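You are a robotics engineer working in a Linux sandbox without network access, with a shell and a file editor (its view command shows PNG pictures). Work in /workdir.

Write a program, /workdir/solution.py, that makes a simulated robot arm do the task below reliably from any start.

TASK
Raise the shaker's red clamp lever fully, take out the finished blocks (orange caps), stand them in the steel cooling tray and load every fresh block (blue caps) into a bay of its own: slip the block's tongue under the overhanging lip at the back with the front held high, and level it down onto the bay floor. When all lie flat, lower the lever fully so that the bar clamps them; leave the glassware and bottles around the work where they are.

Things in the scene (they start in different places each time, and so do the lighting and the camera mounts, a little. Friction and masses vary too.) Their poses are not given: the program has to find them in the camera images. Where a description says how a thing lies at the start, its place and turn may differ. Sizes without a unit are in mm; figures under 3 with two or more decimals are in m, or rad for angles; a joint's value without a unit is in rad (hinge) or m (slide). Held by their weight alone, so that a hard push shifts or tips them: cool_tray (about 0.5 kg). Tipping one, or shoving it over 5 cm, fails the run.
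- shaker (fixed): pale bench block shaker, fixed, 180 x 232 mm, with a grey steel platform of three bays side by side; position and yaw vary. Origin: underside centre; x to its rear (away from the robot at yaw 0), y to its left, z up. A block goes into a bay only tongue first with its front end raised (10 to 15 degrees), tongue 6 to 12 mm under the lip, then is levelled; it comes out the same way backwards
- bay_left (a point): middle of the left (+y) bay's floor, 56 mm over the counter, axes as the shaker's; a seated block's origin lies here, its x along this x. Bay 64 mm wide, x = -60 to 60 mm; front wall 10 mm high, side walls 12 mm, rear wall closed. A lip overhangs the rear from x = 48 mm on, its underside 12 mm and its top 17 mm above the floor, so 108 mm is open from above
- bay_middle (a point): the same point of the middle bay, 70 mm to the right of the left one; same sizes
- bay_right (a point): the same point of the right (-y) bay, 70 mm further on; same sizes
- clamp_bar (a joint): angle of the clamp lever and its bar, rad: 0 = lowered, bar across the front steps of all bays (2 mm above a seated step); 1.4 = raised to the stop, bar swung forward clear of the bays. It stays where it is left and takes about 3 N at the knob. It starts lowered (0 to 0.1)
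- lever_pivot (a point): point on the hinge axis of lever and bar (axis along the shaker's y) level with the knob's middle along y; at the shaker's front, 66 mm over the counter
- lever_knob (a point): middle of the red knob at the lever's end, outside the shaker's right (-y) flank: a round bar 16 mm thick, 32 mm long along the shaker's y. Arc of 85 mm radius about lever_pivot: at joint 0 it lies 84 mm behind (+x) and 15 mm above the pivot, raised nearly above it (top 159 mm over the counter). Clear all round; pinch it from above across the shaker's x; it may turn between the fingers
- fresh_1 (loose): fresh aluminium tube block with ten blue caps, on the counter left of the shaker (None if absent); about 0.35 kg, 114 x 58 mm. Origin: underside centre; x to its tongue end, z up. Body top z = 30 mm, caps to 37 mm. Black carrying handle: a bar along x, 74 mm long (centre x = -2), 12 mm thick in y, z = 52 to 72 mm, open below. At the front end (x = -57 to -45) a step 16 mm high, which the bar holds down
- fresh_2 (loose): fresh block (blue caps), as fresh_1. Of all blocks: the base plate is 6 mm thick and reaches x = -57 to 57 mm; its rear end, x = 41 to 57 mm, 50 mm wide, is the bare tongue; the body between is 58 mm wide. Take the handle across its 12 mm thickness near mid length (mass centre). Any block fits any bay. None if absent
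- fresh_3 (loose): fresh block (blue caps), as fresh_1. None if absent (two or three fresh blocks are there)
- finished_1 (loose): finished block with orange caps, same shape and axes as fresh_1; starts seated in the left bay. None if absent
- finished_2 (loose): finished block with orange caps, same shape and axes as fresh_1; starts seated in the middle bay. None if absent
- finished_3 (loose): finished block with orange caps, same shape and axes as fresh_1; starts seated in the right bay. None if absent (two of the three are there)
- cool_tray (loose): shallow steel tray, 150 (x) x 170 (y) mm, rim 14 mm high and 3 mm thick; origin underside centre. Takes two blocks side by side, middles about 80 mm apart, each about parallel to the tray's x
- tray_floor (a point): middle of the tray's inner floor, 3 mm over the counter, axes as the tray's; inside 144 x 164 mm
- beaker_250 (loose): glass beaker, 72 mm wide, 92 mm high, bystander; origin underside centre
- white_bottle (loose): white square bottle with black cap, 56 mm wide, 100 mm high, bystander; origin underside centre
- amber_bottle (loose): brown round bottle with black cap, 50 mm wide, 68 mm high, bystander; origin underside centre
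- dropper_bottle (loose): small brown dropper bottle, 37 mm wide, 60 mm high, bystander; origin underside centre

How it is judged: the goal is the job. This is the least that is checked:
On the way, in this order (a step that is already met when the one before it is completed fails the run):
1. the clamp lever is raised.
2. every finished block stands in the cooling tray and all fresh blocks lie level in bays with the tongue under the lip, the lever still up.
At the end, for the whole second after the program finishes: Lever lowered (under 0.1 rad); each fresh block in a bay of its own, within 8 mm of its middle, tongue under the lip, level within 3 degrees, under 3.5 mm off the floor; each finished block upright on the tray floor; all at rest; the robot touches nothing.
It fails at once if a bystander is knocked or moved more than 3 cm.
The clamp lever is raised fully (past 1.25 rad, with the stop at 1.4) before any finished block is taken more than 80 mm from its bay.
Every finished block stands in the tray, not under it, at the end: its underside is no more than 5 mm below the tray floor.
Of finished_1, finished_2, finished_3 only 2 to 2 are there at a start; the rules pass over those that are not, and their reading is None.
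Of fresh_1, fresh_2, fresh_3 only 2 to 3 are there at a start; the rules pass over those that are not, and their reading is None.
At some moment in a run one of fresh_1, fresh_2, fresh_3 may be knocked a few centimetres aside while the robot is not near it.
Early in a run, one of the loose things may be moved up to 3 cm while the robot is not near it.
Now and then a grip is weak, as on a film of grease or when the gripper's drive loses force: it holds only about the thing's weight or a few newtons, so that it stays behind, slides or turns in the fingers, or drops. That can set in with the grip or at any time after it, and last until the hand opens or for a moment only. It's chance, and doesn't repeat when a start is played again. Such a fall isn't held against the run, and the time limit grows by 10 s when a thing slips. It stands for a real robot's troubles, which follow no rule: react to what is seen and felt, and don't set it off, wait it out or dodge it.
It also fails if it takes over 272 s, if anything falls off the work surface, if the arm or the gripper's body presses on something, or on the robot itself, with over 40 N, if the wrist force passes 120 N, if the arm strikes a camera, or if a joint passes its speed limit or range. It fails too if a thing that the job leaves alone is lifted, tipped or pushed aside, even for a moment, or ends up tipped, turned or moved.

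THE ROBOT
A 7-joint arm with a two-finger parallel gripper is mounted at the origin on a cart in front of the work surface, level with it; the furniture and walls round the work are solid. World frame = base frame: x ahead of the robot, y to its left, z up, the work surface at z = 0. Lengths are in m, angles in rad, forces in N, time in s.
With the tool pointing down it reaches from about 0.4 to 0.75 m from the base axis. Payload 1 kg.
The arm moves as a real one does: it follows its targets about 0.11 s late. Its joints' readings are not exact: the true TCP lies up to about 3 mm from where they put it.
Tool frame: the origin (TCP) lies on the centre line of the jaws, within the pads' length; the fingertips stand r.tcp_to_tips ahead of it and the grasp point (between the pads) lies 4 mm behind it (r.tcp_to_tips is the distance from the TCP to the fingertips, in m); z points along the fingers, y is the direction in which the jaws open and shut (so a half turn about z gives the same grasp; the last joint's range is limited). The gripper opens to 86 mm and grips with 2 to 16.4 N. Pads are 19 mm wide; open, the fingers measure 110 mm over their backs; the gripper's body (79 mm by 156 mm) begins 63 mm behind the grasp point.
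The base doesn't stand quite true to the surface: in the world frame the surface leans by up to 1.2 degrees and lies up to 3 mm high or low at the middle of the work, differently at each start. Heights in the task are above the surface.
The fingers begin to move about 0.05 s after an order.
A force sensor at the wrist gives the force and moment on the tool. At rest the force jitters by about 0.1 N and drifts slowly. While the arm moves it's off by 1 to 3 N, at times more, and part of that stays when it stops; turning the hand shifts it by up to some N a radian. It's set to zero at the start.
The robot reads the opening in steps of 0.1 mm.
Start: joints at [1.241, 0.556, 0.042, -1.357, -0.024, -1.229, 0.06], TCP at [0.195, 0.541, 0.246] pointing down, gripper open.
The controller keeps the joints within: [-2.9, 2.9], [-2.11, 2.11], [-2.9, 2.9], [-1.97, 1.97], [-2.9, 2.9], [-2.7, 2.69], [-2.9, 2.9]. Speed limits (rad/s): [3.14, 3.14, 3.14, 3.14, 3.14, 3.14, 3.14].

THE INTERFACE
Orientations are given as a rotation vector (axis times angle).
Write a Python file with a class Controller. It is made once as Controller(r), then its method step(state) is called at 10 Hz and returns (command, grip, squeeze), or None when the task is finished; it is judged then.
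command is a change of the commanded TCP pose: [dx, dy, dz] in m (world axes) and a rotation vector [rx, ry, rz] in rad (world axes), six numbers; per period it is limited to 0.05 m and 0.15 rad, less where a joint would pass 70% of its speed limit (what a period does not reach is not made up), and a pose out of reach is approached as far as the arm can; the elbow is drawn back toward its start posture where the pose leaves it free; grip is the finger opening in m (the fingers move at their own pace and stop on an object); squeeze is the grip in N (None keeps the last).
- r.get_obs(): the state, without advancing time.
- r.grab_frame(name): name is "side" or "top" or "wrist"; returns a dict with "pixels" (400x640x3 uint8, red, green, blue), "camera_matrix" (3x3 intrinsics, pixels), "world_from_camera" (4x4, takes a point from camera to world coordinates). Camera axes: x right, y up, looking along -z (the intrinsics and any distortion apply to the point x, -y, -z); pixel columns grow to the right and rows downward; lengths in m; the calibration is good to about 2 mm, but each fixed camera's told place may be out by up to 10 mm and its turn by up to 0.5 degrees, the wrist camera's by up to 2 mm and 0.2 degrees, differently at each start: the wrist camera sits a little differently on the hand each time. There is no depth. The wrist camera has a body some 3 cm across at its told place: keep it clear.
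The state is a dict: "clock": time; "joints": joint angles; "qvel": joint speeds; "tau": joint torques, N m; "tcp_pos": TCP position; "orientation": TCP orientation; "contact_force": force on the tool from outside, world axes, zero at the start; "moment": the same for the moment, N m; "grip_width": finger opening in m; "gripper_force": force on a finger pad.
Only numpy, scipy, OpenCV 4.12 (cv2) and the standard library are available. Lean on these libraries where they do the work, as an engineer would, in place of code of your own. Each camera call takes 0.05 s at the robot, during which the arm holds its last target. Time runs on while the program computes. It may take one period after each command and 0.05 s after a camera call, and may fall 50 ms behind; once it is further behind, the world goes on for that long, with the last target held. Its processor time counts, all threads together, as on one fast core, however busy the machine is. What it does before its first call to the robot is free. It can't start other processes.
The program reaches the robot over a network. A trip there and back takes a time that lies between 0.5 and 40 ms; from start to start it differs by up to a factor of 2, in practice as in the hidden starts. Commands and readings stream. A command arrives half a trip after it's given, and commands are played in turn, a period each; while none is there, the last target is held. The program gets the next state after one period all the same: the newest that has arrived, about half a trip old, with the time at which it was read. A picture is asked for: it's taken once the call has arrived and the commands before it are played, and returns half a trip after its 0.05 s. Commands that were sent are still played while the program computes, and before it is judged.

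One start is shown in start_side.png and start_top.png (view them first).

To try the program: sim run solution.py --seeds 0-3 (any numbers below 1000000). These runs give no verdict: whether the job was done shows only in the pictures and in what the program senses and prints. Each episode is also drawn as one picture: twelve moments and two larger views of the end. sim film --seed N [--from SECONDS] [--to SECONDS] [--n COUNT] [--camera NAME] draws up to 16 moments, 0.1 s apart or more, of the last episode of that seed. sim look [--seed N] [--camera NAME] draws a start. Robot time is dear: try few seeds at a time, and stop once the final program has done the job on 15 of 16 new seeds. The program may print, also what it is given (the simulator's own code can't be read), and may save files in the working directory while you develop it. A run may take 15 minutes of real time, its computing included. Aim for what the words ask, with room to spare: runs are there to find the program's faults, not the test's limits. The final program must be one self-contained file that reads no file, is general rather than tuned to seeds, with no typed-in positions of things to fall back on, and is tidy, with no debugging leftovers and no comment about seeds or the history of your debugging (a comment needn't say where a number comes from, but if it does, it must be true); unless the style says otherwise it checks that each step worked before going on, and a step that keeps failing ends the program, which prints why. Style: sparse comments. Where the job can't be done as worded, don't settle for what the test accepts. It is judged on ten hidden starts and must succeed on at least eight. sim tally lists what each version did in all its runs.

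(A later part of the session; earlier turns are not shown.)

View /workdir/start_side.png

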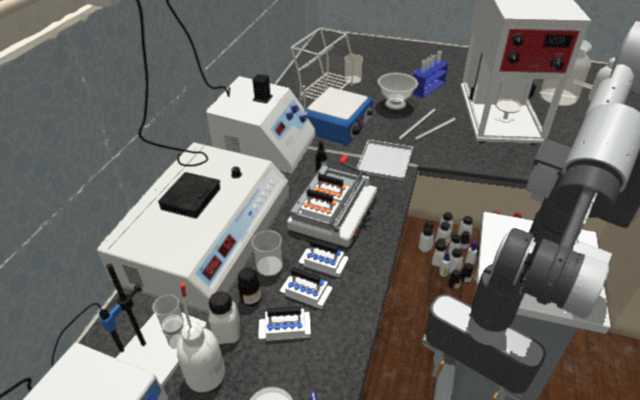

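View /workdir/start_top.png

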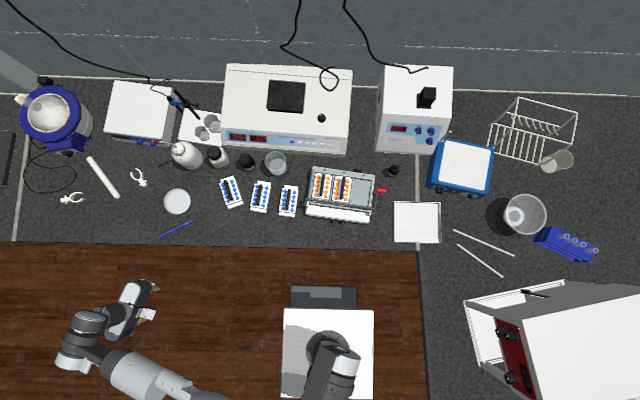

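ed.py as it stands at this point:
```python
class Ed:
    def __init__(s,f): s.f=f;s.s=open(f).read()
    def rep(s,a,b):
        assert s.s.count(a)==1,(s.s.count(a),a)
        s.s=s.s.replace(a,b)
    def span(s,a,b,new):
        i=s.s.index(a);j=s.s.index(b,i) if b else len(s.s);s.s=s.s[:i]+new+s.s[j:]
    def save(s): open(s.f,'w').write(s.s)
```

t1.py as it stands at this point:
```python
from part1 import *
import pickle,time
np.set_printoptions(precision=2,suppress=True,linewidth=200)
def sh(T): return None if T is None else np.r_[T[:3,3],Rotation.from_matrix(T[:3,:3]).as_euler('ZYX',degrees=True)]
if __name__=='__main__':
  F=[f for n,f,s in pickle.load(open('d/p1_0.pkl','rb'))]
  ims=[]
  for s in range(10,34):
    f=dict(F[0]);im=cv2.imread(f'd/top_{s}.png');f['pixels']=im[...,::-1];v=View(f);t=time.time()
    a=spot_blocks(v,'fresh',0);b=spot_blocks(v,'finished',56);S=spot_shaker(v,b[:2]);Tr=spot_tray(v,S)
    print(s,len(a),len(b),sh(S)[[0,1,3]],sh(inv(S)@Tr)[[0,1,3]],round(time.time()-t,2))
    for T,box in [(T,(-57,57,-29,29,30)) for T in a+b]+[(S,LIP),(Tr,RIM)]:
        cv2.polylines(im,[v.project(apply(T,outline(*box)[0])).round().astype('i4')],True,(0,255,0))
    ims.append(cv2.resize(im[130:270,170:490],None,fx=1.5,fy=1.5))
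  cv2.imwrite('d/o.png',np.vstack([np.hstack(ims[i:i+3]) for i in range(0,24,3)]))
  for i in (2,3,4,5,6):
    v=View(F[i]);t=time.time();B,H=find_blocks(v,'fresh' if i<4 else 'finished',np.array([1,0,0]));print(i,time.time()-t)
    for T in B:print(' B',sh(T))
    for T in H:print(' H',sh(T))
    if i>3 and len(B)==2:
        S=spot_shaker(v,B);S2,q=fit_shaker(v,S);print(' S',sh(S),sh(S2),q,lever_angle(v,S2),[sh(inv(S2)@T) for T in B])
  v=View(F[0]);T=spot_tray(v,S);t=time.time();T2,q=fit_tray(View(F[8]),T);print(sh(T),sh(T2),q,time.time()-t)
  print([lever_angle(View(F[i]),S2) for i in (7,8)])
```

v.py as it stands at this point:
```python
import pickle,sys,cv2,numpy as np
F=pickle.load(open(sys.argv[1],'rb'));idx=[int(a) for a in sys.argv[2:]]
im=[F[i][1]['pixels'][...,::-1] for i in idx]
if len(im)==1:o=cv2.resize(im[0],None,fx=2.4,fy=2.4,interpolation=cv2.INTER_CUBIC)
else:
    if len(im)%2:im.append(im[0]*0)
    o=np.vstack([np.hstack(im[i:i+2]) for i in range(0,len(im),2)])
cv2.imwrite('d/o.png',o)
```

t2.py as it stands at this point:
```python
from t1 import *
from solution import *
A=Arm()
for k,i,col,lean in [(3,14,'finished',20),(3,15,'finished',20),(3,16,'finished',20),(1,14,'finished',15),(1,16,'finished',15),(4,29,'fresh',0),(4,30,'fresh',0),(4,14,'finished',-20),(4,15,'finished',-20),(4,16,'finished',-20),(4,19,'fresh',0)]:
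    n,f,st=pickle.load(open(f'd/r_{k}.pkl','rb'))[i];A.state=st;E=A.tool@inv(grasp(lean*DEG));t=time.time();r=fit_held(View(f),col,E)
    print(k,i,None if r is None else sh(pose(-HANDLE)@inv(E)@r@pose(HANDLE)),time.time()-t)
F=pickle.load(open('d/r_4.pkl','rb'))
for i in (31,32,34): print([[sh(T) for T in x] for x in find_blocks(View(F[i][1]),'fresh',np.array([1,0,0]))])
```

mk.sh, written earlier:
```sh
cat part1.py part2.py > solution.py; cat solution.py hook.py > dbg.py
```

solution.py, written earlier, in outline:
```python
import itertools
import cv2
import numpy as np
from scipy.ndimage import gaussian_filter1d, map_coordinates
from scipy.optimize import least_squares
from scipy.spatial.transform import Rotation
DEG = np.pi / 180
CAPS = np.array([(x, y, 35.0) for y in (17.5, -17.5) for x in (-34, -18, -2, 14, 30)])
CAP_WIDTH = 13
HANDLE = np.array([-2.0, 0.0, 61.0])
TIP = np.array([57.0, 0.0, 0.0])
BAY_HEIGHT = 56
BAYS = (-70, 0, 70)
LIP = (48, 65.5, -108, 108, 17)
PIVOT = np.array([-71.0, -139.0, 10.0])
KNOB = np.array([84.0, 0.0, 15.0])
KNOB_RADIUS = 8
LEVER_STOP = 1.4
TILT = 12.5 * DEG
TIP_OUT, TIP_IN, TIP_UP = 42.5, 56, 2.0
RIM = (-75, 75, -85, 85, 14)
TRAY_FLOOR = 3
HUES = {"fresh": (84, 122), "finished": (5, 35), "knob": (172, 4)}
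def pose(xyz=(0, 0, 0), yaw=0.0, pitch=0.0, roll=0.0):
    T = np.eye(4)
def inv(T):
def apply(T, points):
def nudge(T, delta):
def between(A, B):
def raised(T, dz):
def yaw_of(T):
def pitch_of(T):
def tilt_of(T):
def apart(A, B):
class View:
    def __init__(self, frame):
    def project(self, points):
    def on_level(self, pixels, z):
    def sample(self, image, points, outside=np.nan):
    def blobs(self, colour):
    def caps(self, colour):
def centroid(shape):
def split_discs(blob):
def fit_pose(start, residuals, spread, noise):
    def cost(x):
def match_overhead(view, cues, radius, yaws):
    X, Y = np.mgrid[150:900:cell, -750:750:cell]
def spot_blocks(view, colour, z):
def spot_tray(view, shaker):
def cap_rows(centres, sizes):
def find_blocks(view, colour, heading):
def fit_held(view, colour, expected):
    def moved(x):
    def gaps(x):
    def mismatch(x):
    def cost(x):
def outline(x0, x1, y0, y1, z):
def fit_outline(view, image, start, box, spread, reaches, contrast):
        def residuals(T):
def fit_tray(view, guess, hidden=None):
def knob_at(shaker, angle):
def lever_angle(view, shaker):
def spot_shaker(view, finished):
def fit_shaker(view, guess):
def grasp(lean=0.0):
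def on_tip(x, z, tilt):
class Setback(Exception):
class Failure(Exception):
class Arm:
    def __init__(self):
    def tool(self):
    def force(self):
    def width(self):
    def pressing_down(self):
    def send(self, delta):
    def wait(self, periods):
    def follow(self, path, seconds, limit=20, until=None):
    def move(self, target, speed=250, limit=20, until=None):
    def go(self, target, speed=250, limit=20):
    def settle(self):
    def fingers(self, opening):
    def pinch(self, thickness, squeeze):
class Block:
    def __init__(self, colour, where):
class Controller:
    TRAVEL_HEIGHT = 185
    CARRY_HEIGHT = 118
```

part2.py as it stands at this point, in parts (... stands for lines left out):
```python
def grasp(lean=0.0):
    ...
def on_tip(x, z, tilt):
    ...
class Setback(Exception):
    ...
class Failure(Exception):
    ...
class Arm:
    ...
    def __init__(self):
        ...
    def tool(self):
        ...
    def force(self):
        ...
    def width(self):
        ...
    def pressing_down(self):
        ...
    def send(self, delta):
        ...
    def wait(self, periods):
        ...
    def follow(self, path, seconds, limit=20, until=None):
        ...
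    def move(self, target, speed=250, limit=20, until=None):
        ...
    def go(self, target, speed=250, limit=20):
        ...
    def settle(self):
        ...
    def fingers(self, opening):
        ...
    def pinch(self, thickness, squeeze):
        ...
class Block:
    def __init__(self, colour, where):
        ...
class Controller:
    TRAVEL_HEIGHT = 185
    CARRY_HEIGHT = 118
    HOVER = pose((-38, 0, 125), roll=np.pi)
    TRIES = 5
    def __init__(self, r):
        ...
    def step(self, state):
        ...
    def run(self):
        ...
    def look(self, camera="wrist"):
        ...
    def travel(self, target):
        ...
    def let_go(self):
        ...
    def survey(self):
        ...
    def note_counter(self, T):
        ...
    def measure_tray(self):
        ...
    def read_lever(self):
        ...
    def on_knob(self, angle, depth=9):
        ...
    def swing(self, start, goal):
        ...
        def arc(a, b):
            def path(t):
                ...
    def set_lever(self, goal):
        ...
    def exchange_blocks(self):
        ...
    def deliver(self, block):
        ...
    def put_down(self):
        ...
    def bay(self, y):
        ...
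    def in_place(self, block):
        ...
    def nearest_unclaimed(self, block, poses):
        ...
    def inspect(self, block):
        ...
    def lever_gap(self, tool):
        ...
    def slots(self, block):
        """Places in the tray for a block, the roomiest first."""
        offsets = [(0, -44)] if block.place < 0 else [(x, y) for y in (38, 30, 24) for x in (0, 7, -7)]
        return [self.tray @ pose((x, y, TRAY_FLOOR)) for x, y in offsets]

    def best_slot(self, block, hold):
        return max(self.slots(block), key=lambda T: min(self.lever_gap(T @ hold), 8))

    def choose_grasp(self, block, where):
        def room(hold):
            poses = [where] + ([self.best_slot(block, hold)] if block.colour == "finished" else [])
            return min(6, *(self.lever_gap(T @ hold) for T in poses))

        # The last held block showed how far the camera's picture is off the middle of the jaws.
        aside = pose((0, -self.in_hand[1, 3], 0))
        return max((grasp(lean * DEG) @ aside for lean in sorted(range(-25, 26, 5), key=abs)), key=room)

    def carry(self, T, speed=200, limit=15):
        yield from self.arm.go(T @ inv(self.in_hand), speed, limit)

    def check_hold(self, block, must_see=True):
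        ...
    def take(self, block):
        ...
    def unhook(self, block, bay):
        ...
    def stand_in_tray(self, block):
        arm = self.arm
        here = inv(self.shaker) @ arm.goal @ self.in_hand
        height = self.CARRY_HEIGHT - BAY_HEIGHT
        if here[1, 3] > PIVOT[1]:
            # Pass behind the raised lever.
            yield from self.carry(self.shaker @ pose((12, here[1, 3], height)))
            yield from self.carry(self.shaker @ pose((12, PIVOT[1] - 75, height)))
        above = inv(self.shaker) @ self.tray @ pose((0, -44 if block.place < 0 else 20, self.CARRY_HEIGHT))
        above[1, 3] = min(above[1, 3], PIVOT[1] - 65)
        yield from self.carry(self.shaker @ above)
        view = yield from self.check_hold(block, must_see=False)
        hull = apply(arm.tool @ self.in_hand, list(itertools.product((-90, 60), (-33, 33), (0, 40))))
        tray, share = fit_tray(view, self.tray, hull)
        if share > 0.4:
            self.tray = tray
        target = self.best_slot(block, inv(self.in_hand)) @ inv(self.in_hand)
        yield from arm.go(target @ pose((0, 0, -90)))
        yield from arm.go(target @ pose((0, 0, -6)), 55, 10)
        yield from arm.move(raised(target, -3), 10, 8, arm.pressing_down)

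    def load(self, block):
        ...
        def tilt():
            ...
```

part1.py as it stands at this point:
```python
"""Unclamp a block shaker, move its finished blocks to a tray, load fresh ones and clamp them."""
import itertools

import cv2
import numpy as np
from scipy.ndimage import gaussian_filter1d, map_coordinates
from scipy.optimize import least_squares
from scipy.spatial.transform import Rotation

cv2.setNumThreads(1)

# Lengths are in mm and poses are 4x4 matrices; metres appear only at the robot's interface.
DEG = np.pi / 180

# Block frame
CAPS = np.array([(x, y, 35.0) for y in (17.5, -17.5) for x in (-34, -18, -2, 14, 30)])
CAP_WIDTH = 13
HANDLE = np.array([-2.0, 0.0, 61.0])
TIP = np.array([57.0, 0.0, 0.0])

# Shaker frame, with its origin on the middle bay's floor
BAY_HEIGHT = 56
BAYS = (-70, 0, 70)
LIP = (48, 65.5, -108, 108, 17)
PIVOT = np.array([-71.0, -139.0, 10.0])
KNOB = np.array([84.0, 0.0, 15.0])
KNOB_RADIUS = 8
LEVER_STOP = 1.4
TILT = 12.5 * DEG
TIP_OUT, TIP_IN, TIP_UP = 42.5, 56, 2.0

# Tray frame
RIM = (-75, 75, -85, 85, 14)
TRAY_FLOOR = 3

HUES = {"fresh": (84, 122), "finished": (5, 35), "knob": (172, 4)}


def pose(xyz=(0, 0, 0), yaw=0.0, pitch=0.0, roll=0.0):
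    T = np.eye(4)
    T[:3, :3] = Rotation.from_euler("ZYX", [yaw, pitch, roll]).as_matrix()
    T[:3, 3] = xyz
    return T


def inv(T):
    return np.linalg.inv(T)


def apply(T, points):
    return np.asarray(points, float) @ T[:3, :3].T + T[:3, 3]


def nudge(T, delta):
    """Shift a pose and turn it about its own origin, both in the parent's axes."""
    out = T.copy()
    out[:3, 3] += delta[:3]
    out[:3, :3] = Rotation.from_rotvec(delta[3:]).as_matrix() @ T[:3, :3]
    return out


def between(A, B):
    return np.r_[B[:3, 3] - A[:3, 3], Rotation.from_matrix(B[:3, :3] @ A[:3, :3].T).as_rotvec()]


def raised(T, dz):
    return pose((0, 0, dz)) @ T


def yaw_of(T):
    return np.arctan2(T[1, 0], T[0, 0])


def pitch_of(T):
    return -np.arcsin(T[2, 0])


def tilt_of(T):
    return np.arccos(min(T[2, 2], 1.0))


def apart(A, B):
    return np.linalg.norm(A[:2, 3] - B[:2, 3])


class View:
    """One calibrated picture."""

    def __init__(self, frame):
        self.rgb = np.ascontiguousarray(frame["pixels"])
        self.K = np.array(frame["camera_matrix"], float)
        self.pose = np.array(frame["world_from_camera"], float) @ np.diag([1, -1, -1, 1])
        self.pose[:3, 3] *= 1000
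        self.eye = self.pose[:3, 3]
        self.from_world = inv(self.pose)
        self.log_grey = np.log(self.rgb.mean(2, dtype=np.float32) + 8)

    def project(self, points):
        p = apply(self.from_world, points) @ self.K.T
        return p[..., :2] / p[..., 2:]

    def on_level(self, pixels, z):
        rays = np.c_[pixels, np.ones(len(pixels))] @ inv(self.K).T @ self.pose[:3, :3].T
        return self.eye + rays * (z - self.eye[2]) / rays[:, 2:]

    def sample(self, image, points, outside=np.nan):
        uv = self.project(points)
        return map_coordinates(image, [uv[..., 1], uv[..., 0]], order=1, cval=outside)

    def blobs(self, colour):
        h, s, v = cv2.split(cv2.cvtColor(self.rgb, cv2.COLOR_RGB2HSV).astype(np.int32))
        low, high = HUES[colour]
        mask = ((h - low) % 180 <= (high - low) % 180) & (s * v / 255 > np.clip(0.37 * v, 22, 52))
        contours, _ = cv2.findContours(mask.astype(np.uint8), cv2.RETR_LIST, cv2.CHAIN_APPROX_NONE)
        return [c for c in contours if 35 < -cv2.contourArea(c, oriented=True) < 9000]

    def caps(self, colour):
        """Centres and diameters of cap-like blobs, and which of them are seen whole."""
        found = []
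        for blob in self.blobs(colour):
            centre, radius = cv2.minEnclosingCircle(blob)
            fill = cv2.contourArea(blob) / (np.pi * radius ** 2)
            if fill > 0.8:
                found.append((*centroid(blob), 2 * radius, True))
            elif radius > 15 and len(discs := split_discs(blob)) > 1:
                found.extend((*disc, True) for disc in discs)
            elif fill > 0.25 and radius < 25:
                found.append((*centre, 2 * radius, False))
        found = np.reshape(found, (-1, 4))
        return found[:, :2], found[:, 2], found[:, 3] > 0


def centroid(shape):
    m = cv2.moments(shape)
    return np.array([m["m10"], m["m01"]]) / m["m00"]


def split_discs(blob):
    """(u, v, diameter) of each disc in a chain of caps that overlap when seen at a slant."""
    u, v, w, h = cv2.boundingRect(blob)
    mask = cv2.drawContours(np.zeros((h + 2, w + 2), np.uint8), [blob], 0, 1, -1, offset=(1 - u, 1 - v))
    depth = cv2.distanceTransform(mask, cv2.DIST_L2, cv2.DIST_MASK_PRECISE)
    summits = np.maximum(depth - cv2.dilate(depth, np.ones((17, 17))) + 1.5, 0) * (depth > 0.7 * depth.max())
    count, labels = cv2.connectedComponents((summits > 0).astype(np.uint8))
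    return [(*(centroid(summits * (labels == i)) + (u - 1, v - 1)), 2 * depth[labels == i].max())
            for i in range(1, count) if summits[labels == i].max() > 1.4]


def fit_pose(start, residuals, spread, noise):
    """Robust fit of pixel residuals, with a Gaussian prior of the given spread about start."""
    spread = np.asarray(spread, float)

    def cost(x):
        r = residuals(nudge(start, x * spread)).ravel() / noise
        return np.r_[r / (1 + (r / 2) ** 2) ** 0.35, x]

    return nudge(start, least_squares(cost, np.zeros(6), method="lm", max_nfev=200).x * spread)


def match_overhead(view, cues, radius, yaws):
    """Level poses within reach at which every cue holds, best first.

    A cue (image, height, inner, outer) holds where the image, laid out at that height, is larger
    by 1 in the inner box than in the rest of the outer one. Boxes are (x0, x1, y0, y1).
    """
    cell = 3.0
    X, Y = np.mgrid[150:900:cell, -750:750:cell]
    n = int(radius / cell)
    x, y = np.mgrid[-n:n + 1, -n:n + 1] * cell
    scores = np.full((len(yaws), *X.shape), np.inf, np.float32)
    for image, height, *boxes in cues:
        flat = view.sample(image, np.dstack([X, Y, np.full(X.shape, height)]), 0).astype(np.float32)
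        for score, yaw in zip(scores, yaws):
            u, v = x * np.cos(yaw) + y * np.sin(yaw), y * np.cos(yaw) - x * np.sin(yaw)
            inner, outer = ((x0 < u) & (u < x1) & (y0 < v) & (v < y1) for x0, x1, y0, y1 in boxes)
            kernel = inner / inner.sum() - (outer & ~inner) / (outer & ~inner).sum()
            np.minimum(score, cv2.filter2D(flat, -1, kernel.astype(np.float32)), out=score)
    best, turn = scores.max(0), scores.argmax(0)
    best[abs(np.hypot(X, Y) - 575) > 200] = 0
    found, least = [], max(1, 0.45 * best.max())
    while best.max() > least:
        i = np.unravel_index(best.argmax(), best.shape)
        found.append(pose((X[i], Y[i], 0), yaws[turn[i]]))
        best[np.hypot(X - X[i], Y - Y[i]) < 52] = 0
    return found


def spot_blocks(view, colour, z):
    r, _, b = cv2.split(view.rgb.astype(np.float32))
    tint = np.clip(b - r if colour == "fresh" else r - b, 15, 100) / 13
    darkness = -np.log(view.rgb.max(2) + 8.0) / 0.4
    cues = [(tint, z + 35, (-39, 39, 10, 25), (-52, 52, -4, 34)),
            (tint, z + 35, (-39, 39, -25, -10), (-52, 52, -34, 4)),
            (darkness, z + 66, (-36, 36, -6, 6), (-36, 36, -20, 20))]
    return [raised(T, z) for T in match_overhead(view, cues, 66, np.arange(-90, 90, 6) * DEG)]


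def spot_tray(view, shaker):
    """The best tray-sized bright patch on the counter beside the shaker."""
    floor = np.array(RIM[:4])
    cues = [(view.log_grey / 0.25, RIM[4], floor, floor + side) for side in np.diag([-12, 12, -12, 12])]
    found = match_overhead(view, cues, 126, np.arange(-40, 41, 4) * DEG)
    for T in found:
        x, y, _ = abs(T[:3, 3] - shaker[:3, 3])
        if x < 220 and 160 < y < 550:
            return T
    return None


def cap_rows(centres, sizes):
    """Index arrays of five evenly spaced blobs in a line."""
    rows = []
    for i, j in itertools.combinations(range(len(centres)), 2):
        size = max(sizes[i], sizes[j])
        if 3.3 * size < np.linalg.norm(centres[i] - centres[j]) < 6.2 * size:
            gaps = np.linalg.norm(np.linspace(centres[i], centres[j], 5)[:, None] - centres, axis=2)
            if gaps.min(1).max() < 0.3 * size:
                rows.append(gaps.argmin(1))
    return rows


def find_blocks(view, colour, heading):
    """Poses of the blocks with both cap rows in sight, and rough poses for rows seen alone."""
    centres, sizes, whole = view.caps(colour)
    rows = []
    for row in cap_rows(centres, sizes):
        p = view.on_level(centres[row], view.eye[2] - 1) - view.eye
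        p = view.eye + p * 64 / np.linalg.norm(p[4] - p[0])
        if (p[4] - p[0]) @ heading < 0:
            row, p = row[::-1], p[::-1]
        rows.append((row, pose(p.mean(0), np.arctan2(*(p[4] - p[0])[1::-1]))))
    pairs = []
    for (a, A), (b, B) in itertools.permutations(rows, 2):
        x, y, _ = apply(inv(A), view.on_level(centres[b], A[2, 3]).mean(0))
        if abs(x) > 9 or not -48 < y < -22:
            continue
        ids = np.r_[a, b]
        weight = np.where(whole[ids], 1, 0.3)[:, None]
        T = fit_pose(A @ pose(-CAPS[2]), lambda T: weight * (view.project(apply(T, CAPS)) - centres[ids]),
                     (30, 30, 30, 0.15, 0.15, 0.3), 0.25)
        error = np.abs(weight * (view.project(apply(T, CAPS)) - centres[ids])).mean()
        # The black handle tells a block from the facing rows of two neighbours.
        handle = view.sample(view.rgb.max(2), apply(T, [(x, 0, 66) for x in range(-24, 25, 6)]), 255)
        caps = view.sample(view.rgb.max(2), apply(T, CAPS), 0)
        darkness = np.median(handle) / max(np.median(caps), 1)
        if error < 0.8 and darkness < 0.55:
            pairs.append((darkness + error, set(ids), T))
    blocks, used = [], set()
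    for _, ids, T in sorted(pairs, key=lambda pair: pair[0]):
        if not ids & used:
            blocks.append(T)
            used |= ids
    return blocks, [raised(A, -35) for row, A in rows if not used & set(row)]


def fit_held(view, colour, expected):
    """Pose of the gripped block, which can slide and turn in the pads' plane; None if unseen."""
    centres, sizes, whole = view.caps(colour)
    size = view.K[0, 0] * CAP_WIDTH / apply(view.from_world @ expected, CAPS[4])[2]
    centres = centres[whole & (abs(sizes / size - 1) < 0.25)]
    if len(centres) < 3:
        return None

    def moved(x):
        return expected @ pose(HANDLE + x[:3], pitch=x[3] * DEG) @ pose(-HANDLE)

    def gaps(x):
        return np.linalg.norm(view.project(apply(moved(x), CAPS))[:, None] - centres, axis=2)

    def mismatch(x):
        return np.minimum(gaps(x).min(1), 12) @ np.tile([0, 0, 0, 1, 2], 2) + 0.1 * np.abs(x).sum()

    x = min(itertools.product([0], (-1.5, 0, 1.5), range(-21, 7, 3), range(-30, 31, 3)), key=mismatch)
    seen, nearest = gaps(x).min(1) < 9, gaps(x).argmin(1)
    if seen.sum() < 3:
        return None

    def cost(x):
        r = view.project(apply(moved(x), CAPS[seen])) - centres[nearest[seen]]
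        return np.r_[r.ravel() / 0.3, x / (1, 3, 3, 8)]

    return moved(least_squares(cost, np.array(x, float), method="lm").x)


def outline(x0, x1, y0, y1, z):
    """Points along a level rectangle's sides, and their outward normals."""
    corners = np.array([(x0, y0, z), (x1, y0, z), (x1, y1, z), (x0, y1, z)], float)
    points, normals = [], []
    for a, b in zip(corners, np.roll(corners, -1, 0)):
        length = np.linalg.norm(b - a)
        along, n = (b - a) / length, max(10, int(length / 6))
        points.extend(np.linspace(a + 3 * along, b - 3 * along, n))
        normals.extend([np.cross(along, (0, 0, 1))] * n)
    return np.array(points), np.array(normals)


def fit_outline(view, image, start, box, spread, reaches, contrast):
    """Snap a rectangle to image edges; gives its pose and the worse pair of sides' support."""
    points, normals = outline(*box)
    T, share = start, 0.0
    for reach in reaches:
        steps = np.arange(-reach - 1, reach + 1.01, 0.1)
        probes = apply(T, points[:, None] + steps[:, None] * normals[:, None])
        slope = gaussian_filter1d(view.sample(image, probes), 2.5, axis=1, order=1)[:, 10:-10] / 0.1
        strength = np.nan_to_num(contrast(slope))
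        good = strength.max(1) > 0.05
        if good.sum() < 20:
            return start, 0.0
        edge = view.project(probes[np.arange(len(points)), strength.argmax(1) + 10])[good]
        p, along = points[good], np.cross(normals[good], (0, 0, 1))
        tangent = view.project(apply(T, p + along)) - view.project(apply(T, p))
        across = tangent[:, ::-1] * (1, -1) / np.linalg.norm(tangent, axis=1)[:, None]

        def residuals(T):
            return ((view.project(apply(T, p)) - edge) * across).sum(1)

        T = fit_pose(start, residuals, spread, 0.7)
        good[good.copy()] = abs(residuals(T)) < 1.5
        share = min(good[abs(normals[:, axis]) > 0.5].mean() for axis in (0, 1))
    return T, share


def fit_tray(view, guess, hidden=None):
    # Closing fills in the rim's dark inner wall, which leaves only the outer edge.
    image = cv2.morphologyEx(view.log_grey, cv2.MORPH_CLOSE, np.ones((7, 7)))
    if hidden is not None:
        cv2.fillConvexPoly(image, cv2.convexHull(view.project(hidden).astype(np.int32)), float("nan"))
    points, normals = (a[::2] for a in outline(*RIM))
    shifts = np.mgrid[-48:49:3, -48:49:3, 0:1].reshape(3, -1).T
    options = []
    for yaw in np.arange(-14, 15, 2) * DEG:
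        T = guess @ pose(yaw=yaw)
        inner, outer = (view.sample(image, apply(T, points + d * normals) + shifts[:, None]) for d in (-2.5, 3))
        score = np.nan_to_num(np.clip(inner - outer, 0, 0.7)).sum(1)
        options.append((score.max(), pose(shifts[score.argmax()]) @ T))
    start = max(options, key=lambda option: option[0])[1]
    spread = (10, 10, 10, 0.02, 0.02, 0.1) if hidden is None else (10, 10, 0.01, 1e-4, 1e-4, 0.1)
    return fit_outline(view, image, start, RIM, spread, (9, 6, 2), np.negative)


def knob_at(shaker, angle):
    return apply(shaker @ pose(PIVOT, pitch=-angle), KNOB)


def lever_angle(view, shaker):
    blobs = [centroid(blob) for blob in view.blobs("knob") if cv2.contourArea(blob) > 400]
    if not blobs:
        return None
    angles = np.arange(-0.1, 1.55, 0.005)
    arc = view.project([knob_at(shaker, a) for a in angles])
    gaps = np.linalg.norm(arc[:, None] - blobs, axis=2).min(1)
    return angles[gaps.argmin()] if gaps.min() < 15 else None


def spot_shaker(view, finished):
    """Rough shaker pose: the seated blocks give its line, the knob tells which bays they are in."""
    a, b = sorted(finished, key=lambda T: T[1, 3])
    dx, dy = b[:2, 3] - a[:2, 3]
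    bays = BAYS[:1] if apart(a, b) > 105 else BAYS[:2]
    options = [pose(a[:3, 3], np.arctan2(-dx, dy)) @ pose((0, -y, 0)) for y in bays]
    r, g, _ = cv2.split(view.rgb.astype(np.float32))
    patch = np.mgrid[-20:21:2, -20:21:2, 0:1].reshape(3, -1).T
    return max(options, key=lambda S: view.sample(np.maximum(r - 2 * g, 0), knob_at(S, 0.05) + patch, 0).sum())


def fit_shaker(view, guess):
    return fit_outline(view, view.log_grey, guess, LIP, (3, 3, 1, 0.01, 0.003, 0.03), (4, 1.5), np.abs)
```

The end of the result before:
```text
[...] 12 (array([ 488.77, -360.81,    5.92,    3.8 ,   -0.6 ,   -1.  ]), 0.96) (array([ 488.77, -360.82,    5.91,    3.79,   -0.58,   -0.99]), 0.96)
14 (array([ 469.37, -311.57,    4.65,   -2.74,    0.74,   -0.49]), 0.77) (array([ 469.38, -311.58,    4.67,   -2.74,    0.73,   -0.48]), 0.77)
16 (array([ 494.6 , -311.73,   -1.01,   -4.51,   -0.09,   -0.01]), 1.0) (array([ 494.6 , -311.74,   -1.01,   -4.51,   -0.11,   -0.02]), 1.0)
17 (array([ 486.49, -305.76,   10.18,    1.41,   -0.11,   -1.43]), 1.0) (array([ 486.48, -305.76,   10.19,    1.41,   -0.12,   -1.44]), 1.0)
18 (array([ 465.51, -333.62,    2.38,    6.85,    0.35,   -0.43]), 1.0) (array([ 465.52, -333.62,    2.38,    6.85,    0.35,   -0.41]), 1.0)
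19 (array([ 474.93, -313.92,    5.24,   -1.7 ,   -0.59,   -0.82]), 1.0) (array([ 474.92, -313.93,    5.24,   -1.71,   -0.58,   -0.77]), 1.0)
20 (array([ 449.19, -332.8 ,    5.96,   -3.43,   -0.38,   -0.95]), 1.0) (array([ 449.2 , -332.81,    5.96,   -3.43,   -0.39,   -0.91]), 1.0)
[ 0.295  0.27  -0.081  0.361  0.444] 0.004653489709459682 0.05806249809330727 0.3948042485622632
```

```bash
cd /workdir; python3 - <<'E'
from ed import Ed
e=Ed('part2.py')
e.rep('''    def choose_grasp(self, block, where):
''','''    def choose_grasp(self, block, where):
        """The most upright grasp that clears the lever without folding the elbow to its limit."""
''')
e.rep('''            return min(6, *(self.lever_gap(T @ hold) for T in poses))''','''            wrist_reach = min(np.hypot(*apply(T @ hold, (0, 0, -295))[:2]) for T in poses)
            cramp = max(0, 430 - wrist_reach) / 8 if pitch_of(hold) < -DEG else 0
            return min(6, *(self.lever_gap(T @ hold) for T in poses)) - cramp''')
e.save()
E
sh mk.sh; sim run dbg.py --seeds 41,11,3,43;  for k in $(seq 21 24); do echo == $k; grep -E "lever|in_place|None|DROP|lean -?[1-9]" d/t_$k.txt|cut -c1-100; grep held d/t_$k.txt | sed -n '1,3p;6,8p;14,15p'; done
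```

```text
seed 41: ran (147.27 s, 2.21 s of it while the program computed)
  peaks (forces smoothed over 0.04 s; joint_speed as a share of its limit): {'wrist_N': 19.5, 'joint_speed': 0.35}
  printed:
    Done: finished blocks in the tray, fresh blocks clamped.
    log 22
seed 11: ran (153.22 s, 2.17 s of it while the program computed)
  peaks (forces smoothed over 0.04 s; joint_speed as a share of its limit): {'wrist_N': 22.57, 'joint_speed': 0.7}
  printed:
    Done: finished blocks in the tray, fresh blocks clamped.
    log 24
seed 3: ran (134.18 s, 2.22 s of it while the program computed)
  peaks (forces smoothed over 0.04 s; joint_speed as a share of its limit): {'wrist_N': 19.91, 'joint_speed': 0.36}
  printed:
    Done: finished blocks in the tray, fresh blocks clamped.
    log 21
seed 43: ran (143.85 s, 2.14 s of it while the program computed)
  peaks (forces smoothed over 0.04 s; joint_speed as a share of its limit): {'wrist_N': 20.73, 'joint_speed': 0.35}
  printed:
    Done: finished blocks in the tray, fresh blocks clamped.
    log 23
seed 3 drawn, picture: /workdir/pics/film_27_3.png
seed 11 drawn, picture: /workdir/pics/film_27_11.png
seed 41 drawn, picture: /workdir/pics/film_27_41.png
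seed 43 drawn, picture: /workdir/pics/film_27_43.png
4 run
== 21
12.3 #5 lever_angle 0.07
25.8 #6 lever_angle 1.405
31.5 #8 in_place finished -1 False [ -1.4 -70.1   0.6   0.1  -0.1  -0.3]
47.0 #14 in_place finished -1 True [  1.4 -45.5   3.4   0.1  -0.4   0.2]
49.8 #15 in_place finished 1 False [ 0.7 -0.6  0.5  0.1 -0.2 -0.1]
64.7 #21 in_place finished 1 True [-6.5 22.7  3.7  0.  -0.2 -0.1]
71.5 #23 in_place fresh 0 False [ 38.9 395.3 -56.5 -35.7  -0.5   0.1]
86.3 #29 in_place fresh 0 True [-0.6 -0.1  0.4 -0.2 -0.4  0.2]
89.3 #30 in_place fresh 70 False [-101.7  331.3  -55.6    3.4    0.1    0.3]
102.8 #36 in_place fresh 70 True [-0.7 69.6 -0.1 -0.1 -0.3 -0.3]
105.8 #37 in_place finished -1 True [  0.4 -45.9   3.3   0.1  -0.5  -0.1]
108.4 #38 in_place finished 1 True [-6.5 22.8  3.8 -0.  -0.2  0.1]
113.1 #39 in_place fresh 0 True [-0.5 -0.3  0.2 -0.2 -0.6 -0.1]
116.2 #40 in_place fresh 70 True [-0.6 69.7  0.  -0.2 -0.5 -0.2]
118.8 #41 lever_angle 1.405
132.7 #42 lever_angle 0.0
34.0 #9 fit_held [-0.3  0.1  0. ] tip [ 55.4 -69.8   0.5   0.1  -0.1  -0. ]
35.6 #10 fit_held [-0.2 -0.  -0.4] tip [ 56.6 -68.    0.6   0.2  12.2   0.1]
36.7 #11 fit_held [-0.  -0.3 -0.1] tip [ 43.9 -69.3   2.    0.1  12.3  -0. ]
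52.5 #16 fit_held [-0.5 -0.2 -0.1] tip [57.3 -0.7  0.1  0.2 -0.1  0. ]
54.0 #17 fit_held [-0.1  0.  -0.3] tip [54.8  1.3  0.   0.1 12.4  0.1]
55.1 #18 fit_held [-0.1 -0.3 -0.3] tip [42.7 -0.   1.8 -0.  12.2  0. ]
80.3 #27 fit_held [ 0.1  0.2 -0.5] tip [42.2  0.1 24.3 -0.1 12.1  0. ]
81.7 #28 fit_held [-0.2 -0.2  0.1] tip [42.1 -0.3  1.8 -0.1 12.6  0. ]
== 22
11.8 #5 lever_angle 0.07
25.6 #6 lever_angle 1.435
29.5 #8 in_place finished -1 False [ -1.4 -69.1   1.1   0.   -0.8  -0.4]
44.7 #14 in_place finished -1 True [  1.4 -46.    3.3  -0.   -0.7  -0.5]
47.6 #15 in_place finished 1 False [ 2.3 71.6  0.9  0.  -0.6 -0.1]
62.8 #21 in_place finished 1 True [ 1.5 35.9  3.9 -0.1 -0.9 -0.3]
66.5 #22 in_place fresh -70 False [-110.4  263.8  -55.2    6.5   -0.6   -0.3]
80.9 #28 in_place fresh -70 True [ -1.3 -71.   -0.2  -0.2  -0.6  -0.4]
84.7 #30 in_place fresh 0 False [ 97.1 272.2 -56.5   2.2  -0.4   0.4]
98.7 #36 in_place fresh 0 True [-0.2 -1.  -0.  -0.1 -0.8 -0.6]
101.9 #37 in_place fresh 70 False [-93.4 452.2 -56.9 -16.4  -0.8   0. ]
117.8 #44 in_place fresh 70 True [ 0.3 68.7  0.1 -0.1 -0.9 -0.3]
121.7 #45 in_place finished -1 True [  0.5 -46.1   3.2  -0.1  -0.5   0.1]
124.6 #46 in_place finished 1 True [ 1.2 35.9  3.8 -0.1 -0.6 -0.2]
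127.0 #47 in_place fresh -70 True [ -1.  -71.    0.1  -0.2  -0.9  -0.6]
128.4 #48 in_place fresh 0 True [ 0.1 -1.   0.2 -0.2 -1.2 -0.5]
129.8 #49 in_place fresh 70 True [ 0.5 68.6  0.1 -0.1 -1.2 -0.3]
131.8 #50 lever_angle 1.415
145.9 #51 lever_angle -0.025
32.1 #9 fit_held [-0.9 -0.5 -0.9] tip [ 55.7 -68.5   0.9   0.   -0.9   0. ]
33.8 #10 fit_held [0.2 0.2 0.3] tip [ 55.  -68.5   0.2   0.   13.    0.1]
34.9 #11 fit_held [ 0.1 -0.2  0.2] tip [ 42.5 -70.2   2.3  -0.   12.7   0. ]
50.2 #16 fit_held [-1.  -0.6 -0.9] tip [59.2 71.5  0.8  0.  -0.9  0. ]
51.8 #17 fit_held [0.1 0.1 0.3] tip [54.3 70.7 -0.   0.  12.9  0. ]
52.9 #18 fit_held [ 0.1 -0.1  0.3] tip [42.4 69.7  2.1 -0.1 12.8  0. ]
74.9 #26 fit_held [-0.  -0.3 -0.3] tip [ 43.  -70.4  24.5  -0.1  12.2  -0. ]
76.3 #27 fit_held [ 0.1  0.  -0.2] tip [ 42.4 -70.5   2.7  -0.1  12.3  -0. ]
== 23
10.7 #5 lever_angle 0.05
24.3 #6 lever_angle 1.415
28.2 #8 in_place finished -1 False [ 0.1  1.   1.9  0.1 -0.7 -0. ]
43.3 #14 in_place finished -1 True [  1.7 -45.7   3.5  -0.1  -0.5   0. ]
46.3 #15 in_place finished 1 False [ 1.3 70.9  1.1  0.2 -0.7 -0.2]
61.4 #21 in_place finished 1 True [-4.7 21.9  4.2 -0.1 -0.6 -0.4]
65.0 #22 in_place fresh -70 False [-108.6  179.1  -54.5    3.    -0.4   -0. ]
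78.9 #28 in_place fresh -70 True [ -0.7 -70.7  -0.3  -0.2  -0.4  -0.5]
81.7 #29 in_place fresh 0 False [-11.2 257.4 -56.6 -14.1  -0.8  -0.2]
95.1 #35 in_place fresh 0 True [-0.8 -1.4 -0.2 -0.2 -0.6 -0.8]
101.8 #38 in_place fresh 70 False [  6.3 450.9 -57.2 -20.8  -0.7  -0.8]
116.2 #44 in_place fresh 70 True [-0.2 69.7 -0.5 -0.1 -0.4 -0.6]
119.1 #45 in_place finished -1 True [  0.8 -46.1   3.2  -0.2  -0.5  -0.1]
121.6 #46 in_place finished 1 True [-4.6 21.8  4.1 -0.1 -0.7 -0.5]
124.0 #47 in_place fresh -70 True [ -0.4 -70.7  -0.1  -0.1  -0.8  -0.6]
125.3 #48 in_place fresh 0 True [-0.7 -1.4 -0.2 -0.2 -0.7 -0.9]
126.8 #49 in_place fresh 70 True [-0.1 69.9 -0.4 -0.1 -0.5 -0.4]
128.4 #50 lever_angle 1.405
142.4 #51 lever_angle -0.025
30.8 #9 fit_held [-1.  -0.8 -0.3] tip [56.4  1.6  0.5  0.1 -0.3  0. ]
32.5 #10 fit_held [0.1 0.2 0.1] tip [55.2  0.8  0.4  0.  12.7  0.1]
33.6 #11 fit_held [-0.  -0.3  0.1] tip [42.2 -1.   1.8 -0.1 12.7  0. ]
48.9 #16 fit_held [-1.  -0.6 -0.3] tip [57.5 71.   0.3  0.2 -0.3  0. ]
50.5 #17 fit_held [-0.  -0.  -0.2] tip [54.9 71.  -0.1  0.  12.5  0.1]
51.6 #18 fit_held [-0.  -0.3  0.2] tip [42.4 69.8  1.5 -0.1 12.7  0. ]
72.8 #26 fit_held [0.5 0.2 0.7] tip [ 42.  -70.3  24.2  -0.1  13.2  -0. ]
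74.2 #27 fit_held [0.2 0.  0.2] tip [ 42.1 -70.4   2.6  -0.1  12.7  -0. ]
== 24
11.6 #5 lever_angle 0.07
24.4 #6 lever_angle 1.425
28.2 #8 in_place finished -1 False [ -0.6 -69.8   1.3  -0.1  -0.3  -0.6]
42.9 #14 in_place finished -1 True [  0.5 -46.6   3.2  -0.1  -0.2  -0.5]
45.9 #15 in_place finished 1 False [-0.8 72.2  1.1 -0.1 -0.3 -0.6]
45.9 #15 lean -20
64.1 #21 in_place finished 1 True [-3.5 33.9  3.3 -0.3  0.2 -0.5]
67.7 #22 in_place fresh -70 False [-105.5  186.2  -54.5  -14.4   -0.6   -0. ]
82.3 #28 in_place fresh -70 True [ -0.2 -69.7   0.3  -0.2  -0.8   0.2]
88.4 #31 in_place fresh 0 False [-77.9 333.6 -56.5  -6.   -0.7   0.4]
102.6 #37 in_place fresh 0 True [ 0.4  0.5  0.2 -0.  -0.8 -0. ]
105.9 #38 in_place fresh 70 False [-99.9 459.9 -56.7  28.3  -0.8  -1.1]
120.0 #44 in_place fresh 70 True [-0.2 69.8  0.  -0.1 -0.6 -0. ]
123.1 #45 in_place finished -1 True [  0.5 -46.7   3.3  -0.1  -0.2  -0.5]
125.7 #46 in_place finished 1 True [-1.6 34.4  3.6 -0.3 -0.1 -0.6]
129.5 #47 in_place fresh -70 True [ -0.3 -69.8   0.2  -0.2  -0.7   0.2]
131.6 #48 in_place fresh 0 True [ 0.3  0.5  0.  -0.  -0.7 -0. ]
134.9 #49 in_place fresh 70 True [-0.2 69.9 -0.  -0.1 -0.7  0.1]
137.6 #50 lever_angle 1.415
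151.8 #51 lever_angle -0.03
30.9 #9 fit_held [-0.5 -0.2 -0.2] tip [ 56.  -70.    0.5  -0.2  -0.1   0.1]
32.5 #10 fit_held [-0.1  0.   0. ] tip [ 54.5 -69.3   0.5  -0.1  12.7   0.1]
33.6 #11 fit_held [ 0.  -0.1 -0.1] tip [ 42.4 -70.5   2.3  -0.2  12.5   0.1]
50.1 #16 fit_held [1.2 1.6 5. ] tip [52.3 72.5 -2.6 -0.   4.9  0.1]
51.6 #17 fit_held [1.  1.5 2.3] tip [54.1 70.1 -2.3 -0.1 14.8  0. ]
52.8 #18 fit_held [0.9 1.  2. ] tip [42.6 70.4 -1.4  0.1 14.4 -0. ]
75.7 #26 fit_held [-0.  -0.3 -0.4] tip [ 43.7 -70.3  23.8  -0.   12.1   0.1]
77.1 #27 fit_held [ 0.1  0.1 -0.2] tip [ 43.1 -69.9   3.1  -0.1  12.3   0.1]
```

```bash
cd /workdir; python3 - <<'E'
from t1 import *
L=pickle.load(open(f'd/l_24.pkl','rb'))
for i,(s,g,n) in enumerate(L):
    if abs(s['qvel']).max()>1.2 or (i%5==0 and 56<s['clock']<66): print('%.1f'%s['clock'],s['tcp_pos']*1e3,g[:3,3],s['joints'],abs(s['qvel']).max().round(2),s['contact_force'],n[3:5])
F=pickle.load(open(f'd/r_24.pkl','rb'));v=View(F[16][1]);c,d,w=v.caps('finished');print(np.c_[c,d,w])
import solution as Z
C=Z.Controller(None);C.shaker=pose((543,-33,54),-7.5*DEG);C.tray=pose((454.6,-269,-1),2.9*DEG);b=Z.Block('finished',None);b.place=1
print([(l,round(C.lever_gap(C.best_slot(b,Z.grasp(l*DEG))@Z.grasp(l*DEG)))) for l in range(-25,36,5)])
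E
python3 v.py d/r_24.pkl 16 20
```

View /workdir/d/o.png

```text
55.0 [559.97  -5.69 168.19] [549.82 -63.55 167.49] [ 0.35  0.51 -0.33 -1.96  0.19 -0.16  0.05] 1.29 [-1.63  2.18 -3.93] ['stand_in_tray:7', 'carry:1']
55.1 [557.44 -28.59 168.7 ] [546.21 -91.11 167.7 ] [ 0.28  0.5  -0.31 -1.96  0.27 -0.17 -0.09] 1.44 [-2.39  0.88 -3.75] ['stand_in_tray:7', 'carry:1']
55.2 [553.72 -54.06 168.53] [ 542.53 -119.18  167.91] [ 0.19  0.48 -0.28 -1.96  0.36 -0.18 -0.24] 1.43 [-2.07  2.64 -4.06] ['stand_in_tray:7', 'carry:1']
55.3 [549.89 -81.47 168.56] [ 538.92 -146.75  168.12] [ 0.09  0.47 -0.24 -1.96  0.43 -0.19 -0.37] 1.28 [-2.68  3.19 -3.22] ['stand_in_tray:7', 'carry:1']
56.1 [ 524.24 -246.81  171.26] [ 514.27 -245.99  168.67] [-0.52  0.44  0.03 -1.91  0.55 -0.32 -0.85] 0.15 [-2.31  0.51 -3.21] ['stand_in_tray:10', 'carry:1']
56.5 [ 498.18 -246.5   167.72] [ 462.91 -247.32  167.75] [-0.63  0.41  0.07 -1.95  0.68 -0.37 -1.11] 1.24 [-1.69  1.22 -3.69] ['stand_in_tray:10', 'carry:1']
56.6 [ 485.42 -244.87  167.4 ] [ 454.45 -247.53  167.6 ] [-0.63  0.41  0.03 -1.95  0.75 -0.41 -1.24] 1.23 [-1.86  2.1  -3.49] ['stand_in_tray:10', 'carry:1']
57.3 [ 453.   -247.95  169.2 ] [ 441.45 -244.82  159.43] [-0.6   0.41 -0.11 -1.96  0.9  -0.52 -1.5 ] 0.13 [-1.95  0.86 -3.44] ['stand_in_tray:17', 'go:1']
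57.6 [ 436.96 -242.75  156.02] [ 411.65 -236.3   134.75] [-0.47  0.48 -0.34 -1.96  1.13 -0.61 -1.73] 1.56 [-1.82  1.37 -3.55] ['stand_in_tray:17', 'go:1']
57.7 [ 426.14 -239.11  146.59] [ 404.59 -234.28  128.91] [-0.37  0.55 -0.52 -1.96  1.28 -0.7  -1.87] 1.96 [-3.05  1.58 -3.81] ['stand_in_tray:17', 'go:1']
57.8 [ 415.82 -235.61  137.08] [ 401.86 -233.5   126.64] [-0.27  0.66 -0.73 -1.96  1.43 -0.85 -1.99] 2.14 [-3.48  0.71 -4.61] ['stand_in_tray:17', 'go:1']
57.9 [ 407.84 -233.36  128.92] [ 402.38 -233.48  125.85] [-0.18  0.82 -0.94 -1.96  1.57 -1.04 -2.07] 2.08 [-2.64  0.61 -4.41] ['stand_in_tray:18', 'go:1']
58.0 [ 403.28 -233.18  123.07] [ 403.84 -233.43  123.62] [-0.12  0.99 -1.13 -1.96  1.68 -1.25 -2.1 ] 1.51 [-2.    1.57 -1.32] ['stand_in_tray:18', 'go:1']
58.3 [ 407.18 -233.44  120.93] [ 412.53 -233.11  110.35] [-0.1   1.07 -1.21 -1.96  1.75 -1.34 -2.12] 0.13 [-2.1   1.37 -3.59] ['stand_in_tray:18', 'go:1']
58.8 [ 423.4  -232.45   93.48] [ 433.31 -232.35   78.61] [-0.09  1.12 -1.17 -1.95  1.81 -1.32 -2.13] 0.14 [-2.41  1.26 -3.56] ['stand_in_tray:18', 'go:1']
59.3 [ 444.13 -231.8    65.43] [ 447.35 -231.84   57.17] [-0.09  1.17 -1.12 -1.93  1.88 -1.29 -2.13] 0.11 [-2.64  1.85  1.45] ['stand_in_tray:18', 'go:1']
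59.8 [ 449.54 -231.84   55.91] [ 448.72 -231.79   54.31] [-0.09  1.19 -1.11 -1.92  1.89 -1.28 -2.13] 0.02 [-2.18  1.4   3.74] ['let_go:4', 'wait:2']
60.3 [ 450.77 -232.49   55.61] [ 449.43 -231.81   55.38] [-0.09  1.19 -1.11 -1.91  1.9  -1.28 -2.12] 0.13 [-2.06  1.93  0.71] ['let_go:6', 'fingers:2']
60.8 [ 450.34 -230.77   53.63] [ 442.34 -232.13   66.22] [-0.09  1.19 -1.1  -1.91  1.89 -1.28 -2.12] 0.01 [-2.16  0.76 -1.02] ['let_go:7', 'move:4']
61.3 [ 427.53 -232.87   90.75] [ 421.8  -233.04   98.12] [-0.09  1.13 -1.17 -1.94  1.81 -1.32 -2.11] 0.15 [-2.48  0.48 -0.61] ['inspect:5', 'travel:6']
61.8 [ 417.66 -232.5   108.84] [ 415.55 -233.24  118.04] [-0.01  1.14 -1.26 -1.84  1.62 -1.3  -1.87] 1.01 [-2.9   1.44 -0.34] ['inspect:5', 'travel:6']
62.3 [ 409.52 -234.34  127.41] [ 412.01 -233.35  129.36] [ 0.08  1.18 -1.3  -1.58  1.2  -1.32 -1.43] 0.62 [-1.07  1.56 -0.67] ['inspect:5', 'travel:7']
62.8 [ 412.9  -233.63  130.56] [ 412.01 -233.35  129.36] [ 0.08  1.06 -1.14 -1.56  1.02 -1.2  -1.31] 0.33 [-1.    0.96  0.38] ['inspect:5', 'travel:7']
63.3 [ 413.88 -232.68  128.74] [ 412.01 -233.35  129.36] [ 0.05  0.96 -0.98 -1.59  0.87 -1.09 -1.22] 0.29 [-1.03  1.25 -0.26] ['inspect:5', 'travel:7']
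63.8 [ 412.9  -232.93  128.57] [ 412.01 -233.35  129.36] [ 0.02  0.87 -0.85 -1.61  0.75 -1.01 -1.13] 0.25 [-1.39  0.89  0.07] ['inspect:5', 'travel:7']
64.4 [ 412.22 -232.74  130.32] [ 412.01 -233.35  151.26] [-0.03  0.8  -0.74 -1.63  0.63 -0.96 -1.04] 0.23 [-0.82  1.04 -0.3 ] ['inspect:5', 'travel:4']
64.9 [ 411.74 -233.04  178.22] [ 412.03 -229.66  185.  ] [-0.04  0.69 -0.69 -1.6   0.49 -1.03 -0.93] 0.24 [-1.74  1.11  1.05] ['inspect:5', 'travel:5']
65.4 [ 413.83 -192.78  185.99] [ 412.86 -126.07  185.  ] [ 0.03  0.62 -0.63 -1.66  0.42 -1.   -0.74] 0.73 [-0.16  0.54  0.74] ['inspect:5', 'travel:5']
65.9 [417.13 -40.15 185.41] [414.18  41.39 185.  ] [ 0.42  0.56 -0.66 -1.76  0.42 -0.96 -0.25] 1.14 [-0.15  0.56 -0.07] ['inspect:5', 'travel:5']
[[389.36 376.08  36.24   0.  ]
 [399.   291.    27.86   0.  ]
 [302.73 293.43  33.96   0.  ]
 [390.6  252.77  34.     1.  ]
 [303.01 253.36  33.65   1.  ]
 [389.33 214.69  34.03   1.  ]
 [303.64 214.5   33.08   1.  ]]
[(-25, 8), (-20, 8), (-15, 1), (-10, -6), (-5, -8), (0, -8), (5, -8), (10, -8), (15, -8), (20, -2), (25, 4), (30, 11), (35, 11)]
```

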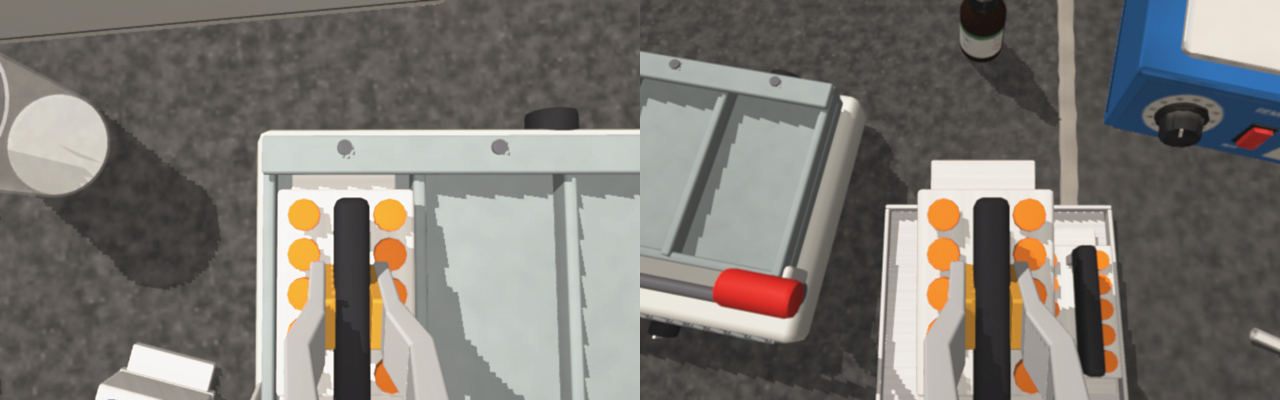

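```bash
cd /workdir; python3 - <<'E'
from ed import Ed
e=Ed('part2.py')
e.span('''        """The most upright grasp''',"        def room",'''        """The most upright grasp that clears the lever; leaning back soon cramps the elbow."""
''')
e.span("            wrist_reach =","\n        # The last held",'''            return min(6, *(self.lever_gap(T @ hold) for T in poses))
''')
e.rep("range(-25, 26, 5)","range(-10, 31, 5)")
e.rep("[(0, -44)] if block.place < 0 else [(x, y) for y in (38, 30, 24) for x in (0, 7, -7)]","[(0, -44)] if block.place < 0 else [(x, y) for y in (38, 30, 22) for x in (0, 8, -8)]")
e.rep("target @ pose((0, 0, -90))","target @ pose((0, 0, -75))")
e.save()
e=Ed('part1.py')
e.rep("found.append((*centroid(blob), 2 * radius, True))","found.append((*(centroid(blob) if fill > 0.87 else centre), 2 * radius, True))")
e.save()
E
sh mk.sh; python3 - <<'E'
from t1 import *
import solution as Z
C=Z.Controller(None);C.shaker=pose((550,0,56));b=Z.Block('finished',None);b.place=1
for y,yaw in ((-230,0),(-238,12),(-245,-5),(-255,5)):
  o=[]
  for x in range(-120,-10,10):
    C.tray=pose((550+x,y,0),yaw*DEG);h=C.choose_grasp(b,C.shaker);o.append((round(pitch_of(h)/DEG),round(C.lever_gap(C.best_slot(b,h)@h))))
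  print(y,yaw,o)
A=Z.Arm()
for i in (16,17,18,20):
    n,f,st=pickle.load(open(f'd/r_24.pkl','rb'))[i];A.state=st;E=A.tool@inv(Z.grasp(-20*DEG));print(sh(pose(-HANDLE)@inv(E)@fit_held(View(f),'finished',E)@pose(HANDLE)))
F=pickle.load(open('d/r_22.pkl','rb'))
for i in (28,47,36,48): print([sh(T) for T in find_blocks(View(F[i][1]),'fresh',np.array([1,0,0]))[0]])
E
python3 t2.py | head -11
```

```text
-230 0 [(0, 17), (0, 15), (-5, 10), (-10, 6), (-10, -2), (30, 4), (25, 8), (15, 8), (5, 9), (0, 14), (0, 16)]
-238 12 [(0, 35), (0, 25), (0, 15), (0, 14), (-5, 11), (-10, 8), (30, 5), (25, 7), (20, 10), (10, 9), (5, 10)]
-245 -5 [(0, 16), (0, 7), (-10, 11), (30, 7), (25, 9), (20, 8), (10, 8), (5, 9), (0, 13), (0, 15), (0, 25)]
-255 5 [(0, 27), (0, 17), (0, 15), (-5, 12), (-10, 9), (30, 9), (20, 6), (15, 9), (10, 9), (0, 8), (0, 14)]
[-0.25 -0.18  0.76  0.    4.94  0.  ]
[-0.83  0.02  0.58  0.    3.74  0.  ]
[-0.61 -0.03  0.84  0.    4.18  0.  ]
[-0.28  0.86  1.05  0.    5.37  0.  ]
[array([585.48, -90.  ,  62.9 ,   5.99,  -0.4 ,  -1.45])]
[array([585.78, -90.  ,  63.17,   5.99,  -0.82,  -1.6 ]), array([578.75, -17.78,  63.64,   5.7 ,  -1.58,   3.16])]
[array([579.03, -20.3 ,  61.79,   6.04,  -0.7 ,  -1.57]), array([589.62, -92.44,  69.62,   7.27,  -4.07,  -8.49])]
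[array([579.31, -20.34,  62.12,   6.04,  -1.11,  -1.72]), array([572.42,  51.19,  63.22,   5.64,  -2.61,   3.11]), array([589.21, -92.07,  69.02,   6.92,  -3.7 ,  -7.52])]
3 14 [ 0.62  1.94 -0.68 -0.   -0.79 -0.  ] 0.04966092109680176
3 15 [ 0.59  1.94 -0.73  0.   -0.86 -0.  ] 0.043332576751708984
3 16 [ 0.49  2.   -0.68  0.   -0.96 -0.  ] 0.04178285598754883
1 14 [-1.23  0.26  0.6  -0.   -3.27  0.  ] 0.043794870376586914
1 16 [-0.86  0.44 -0.01 -0.   -3.41 -0.  ] 0.041974544525146484
4 29 [-0.79 -0.07 -1.56 -0.   -3.73 -0.  ] 0.0410921573638916
4 30 [  0.17  -0.07  -1.61   0.   -20.44   0.  ] 0.04246854782104492
4 14 [-0.91  0.02  2.09  0.    1.95  0.  ] 0.04228997230529785
4 15 [-0.59 -0.1   2.33  0.    1.53  0.  ] 0.042305946350097656
4 16 [-0.07 -0.17  3.49  0.    4.15  0.  ] 0.04120993614196777
4 19 [-1.08  0.33  1.09 -0.   -0.62 -0.  ] 0.04147601127624512
```

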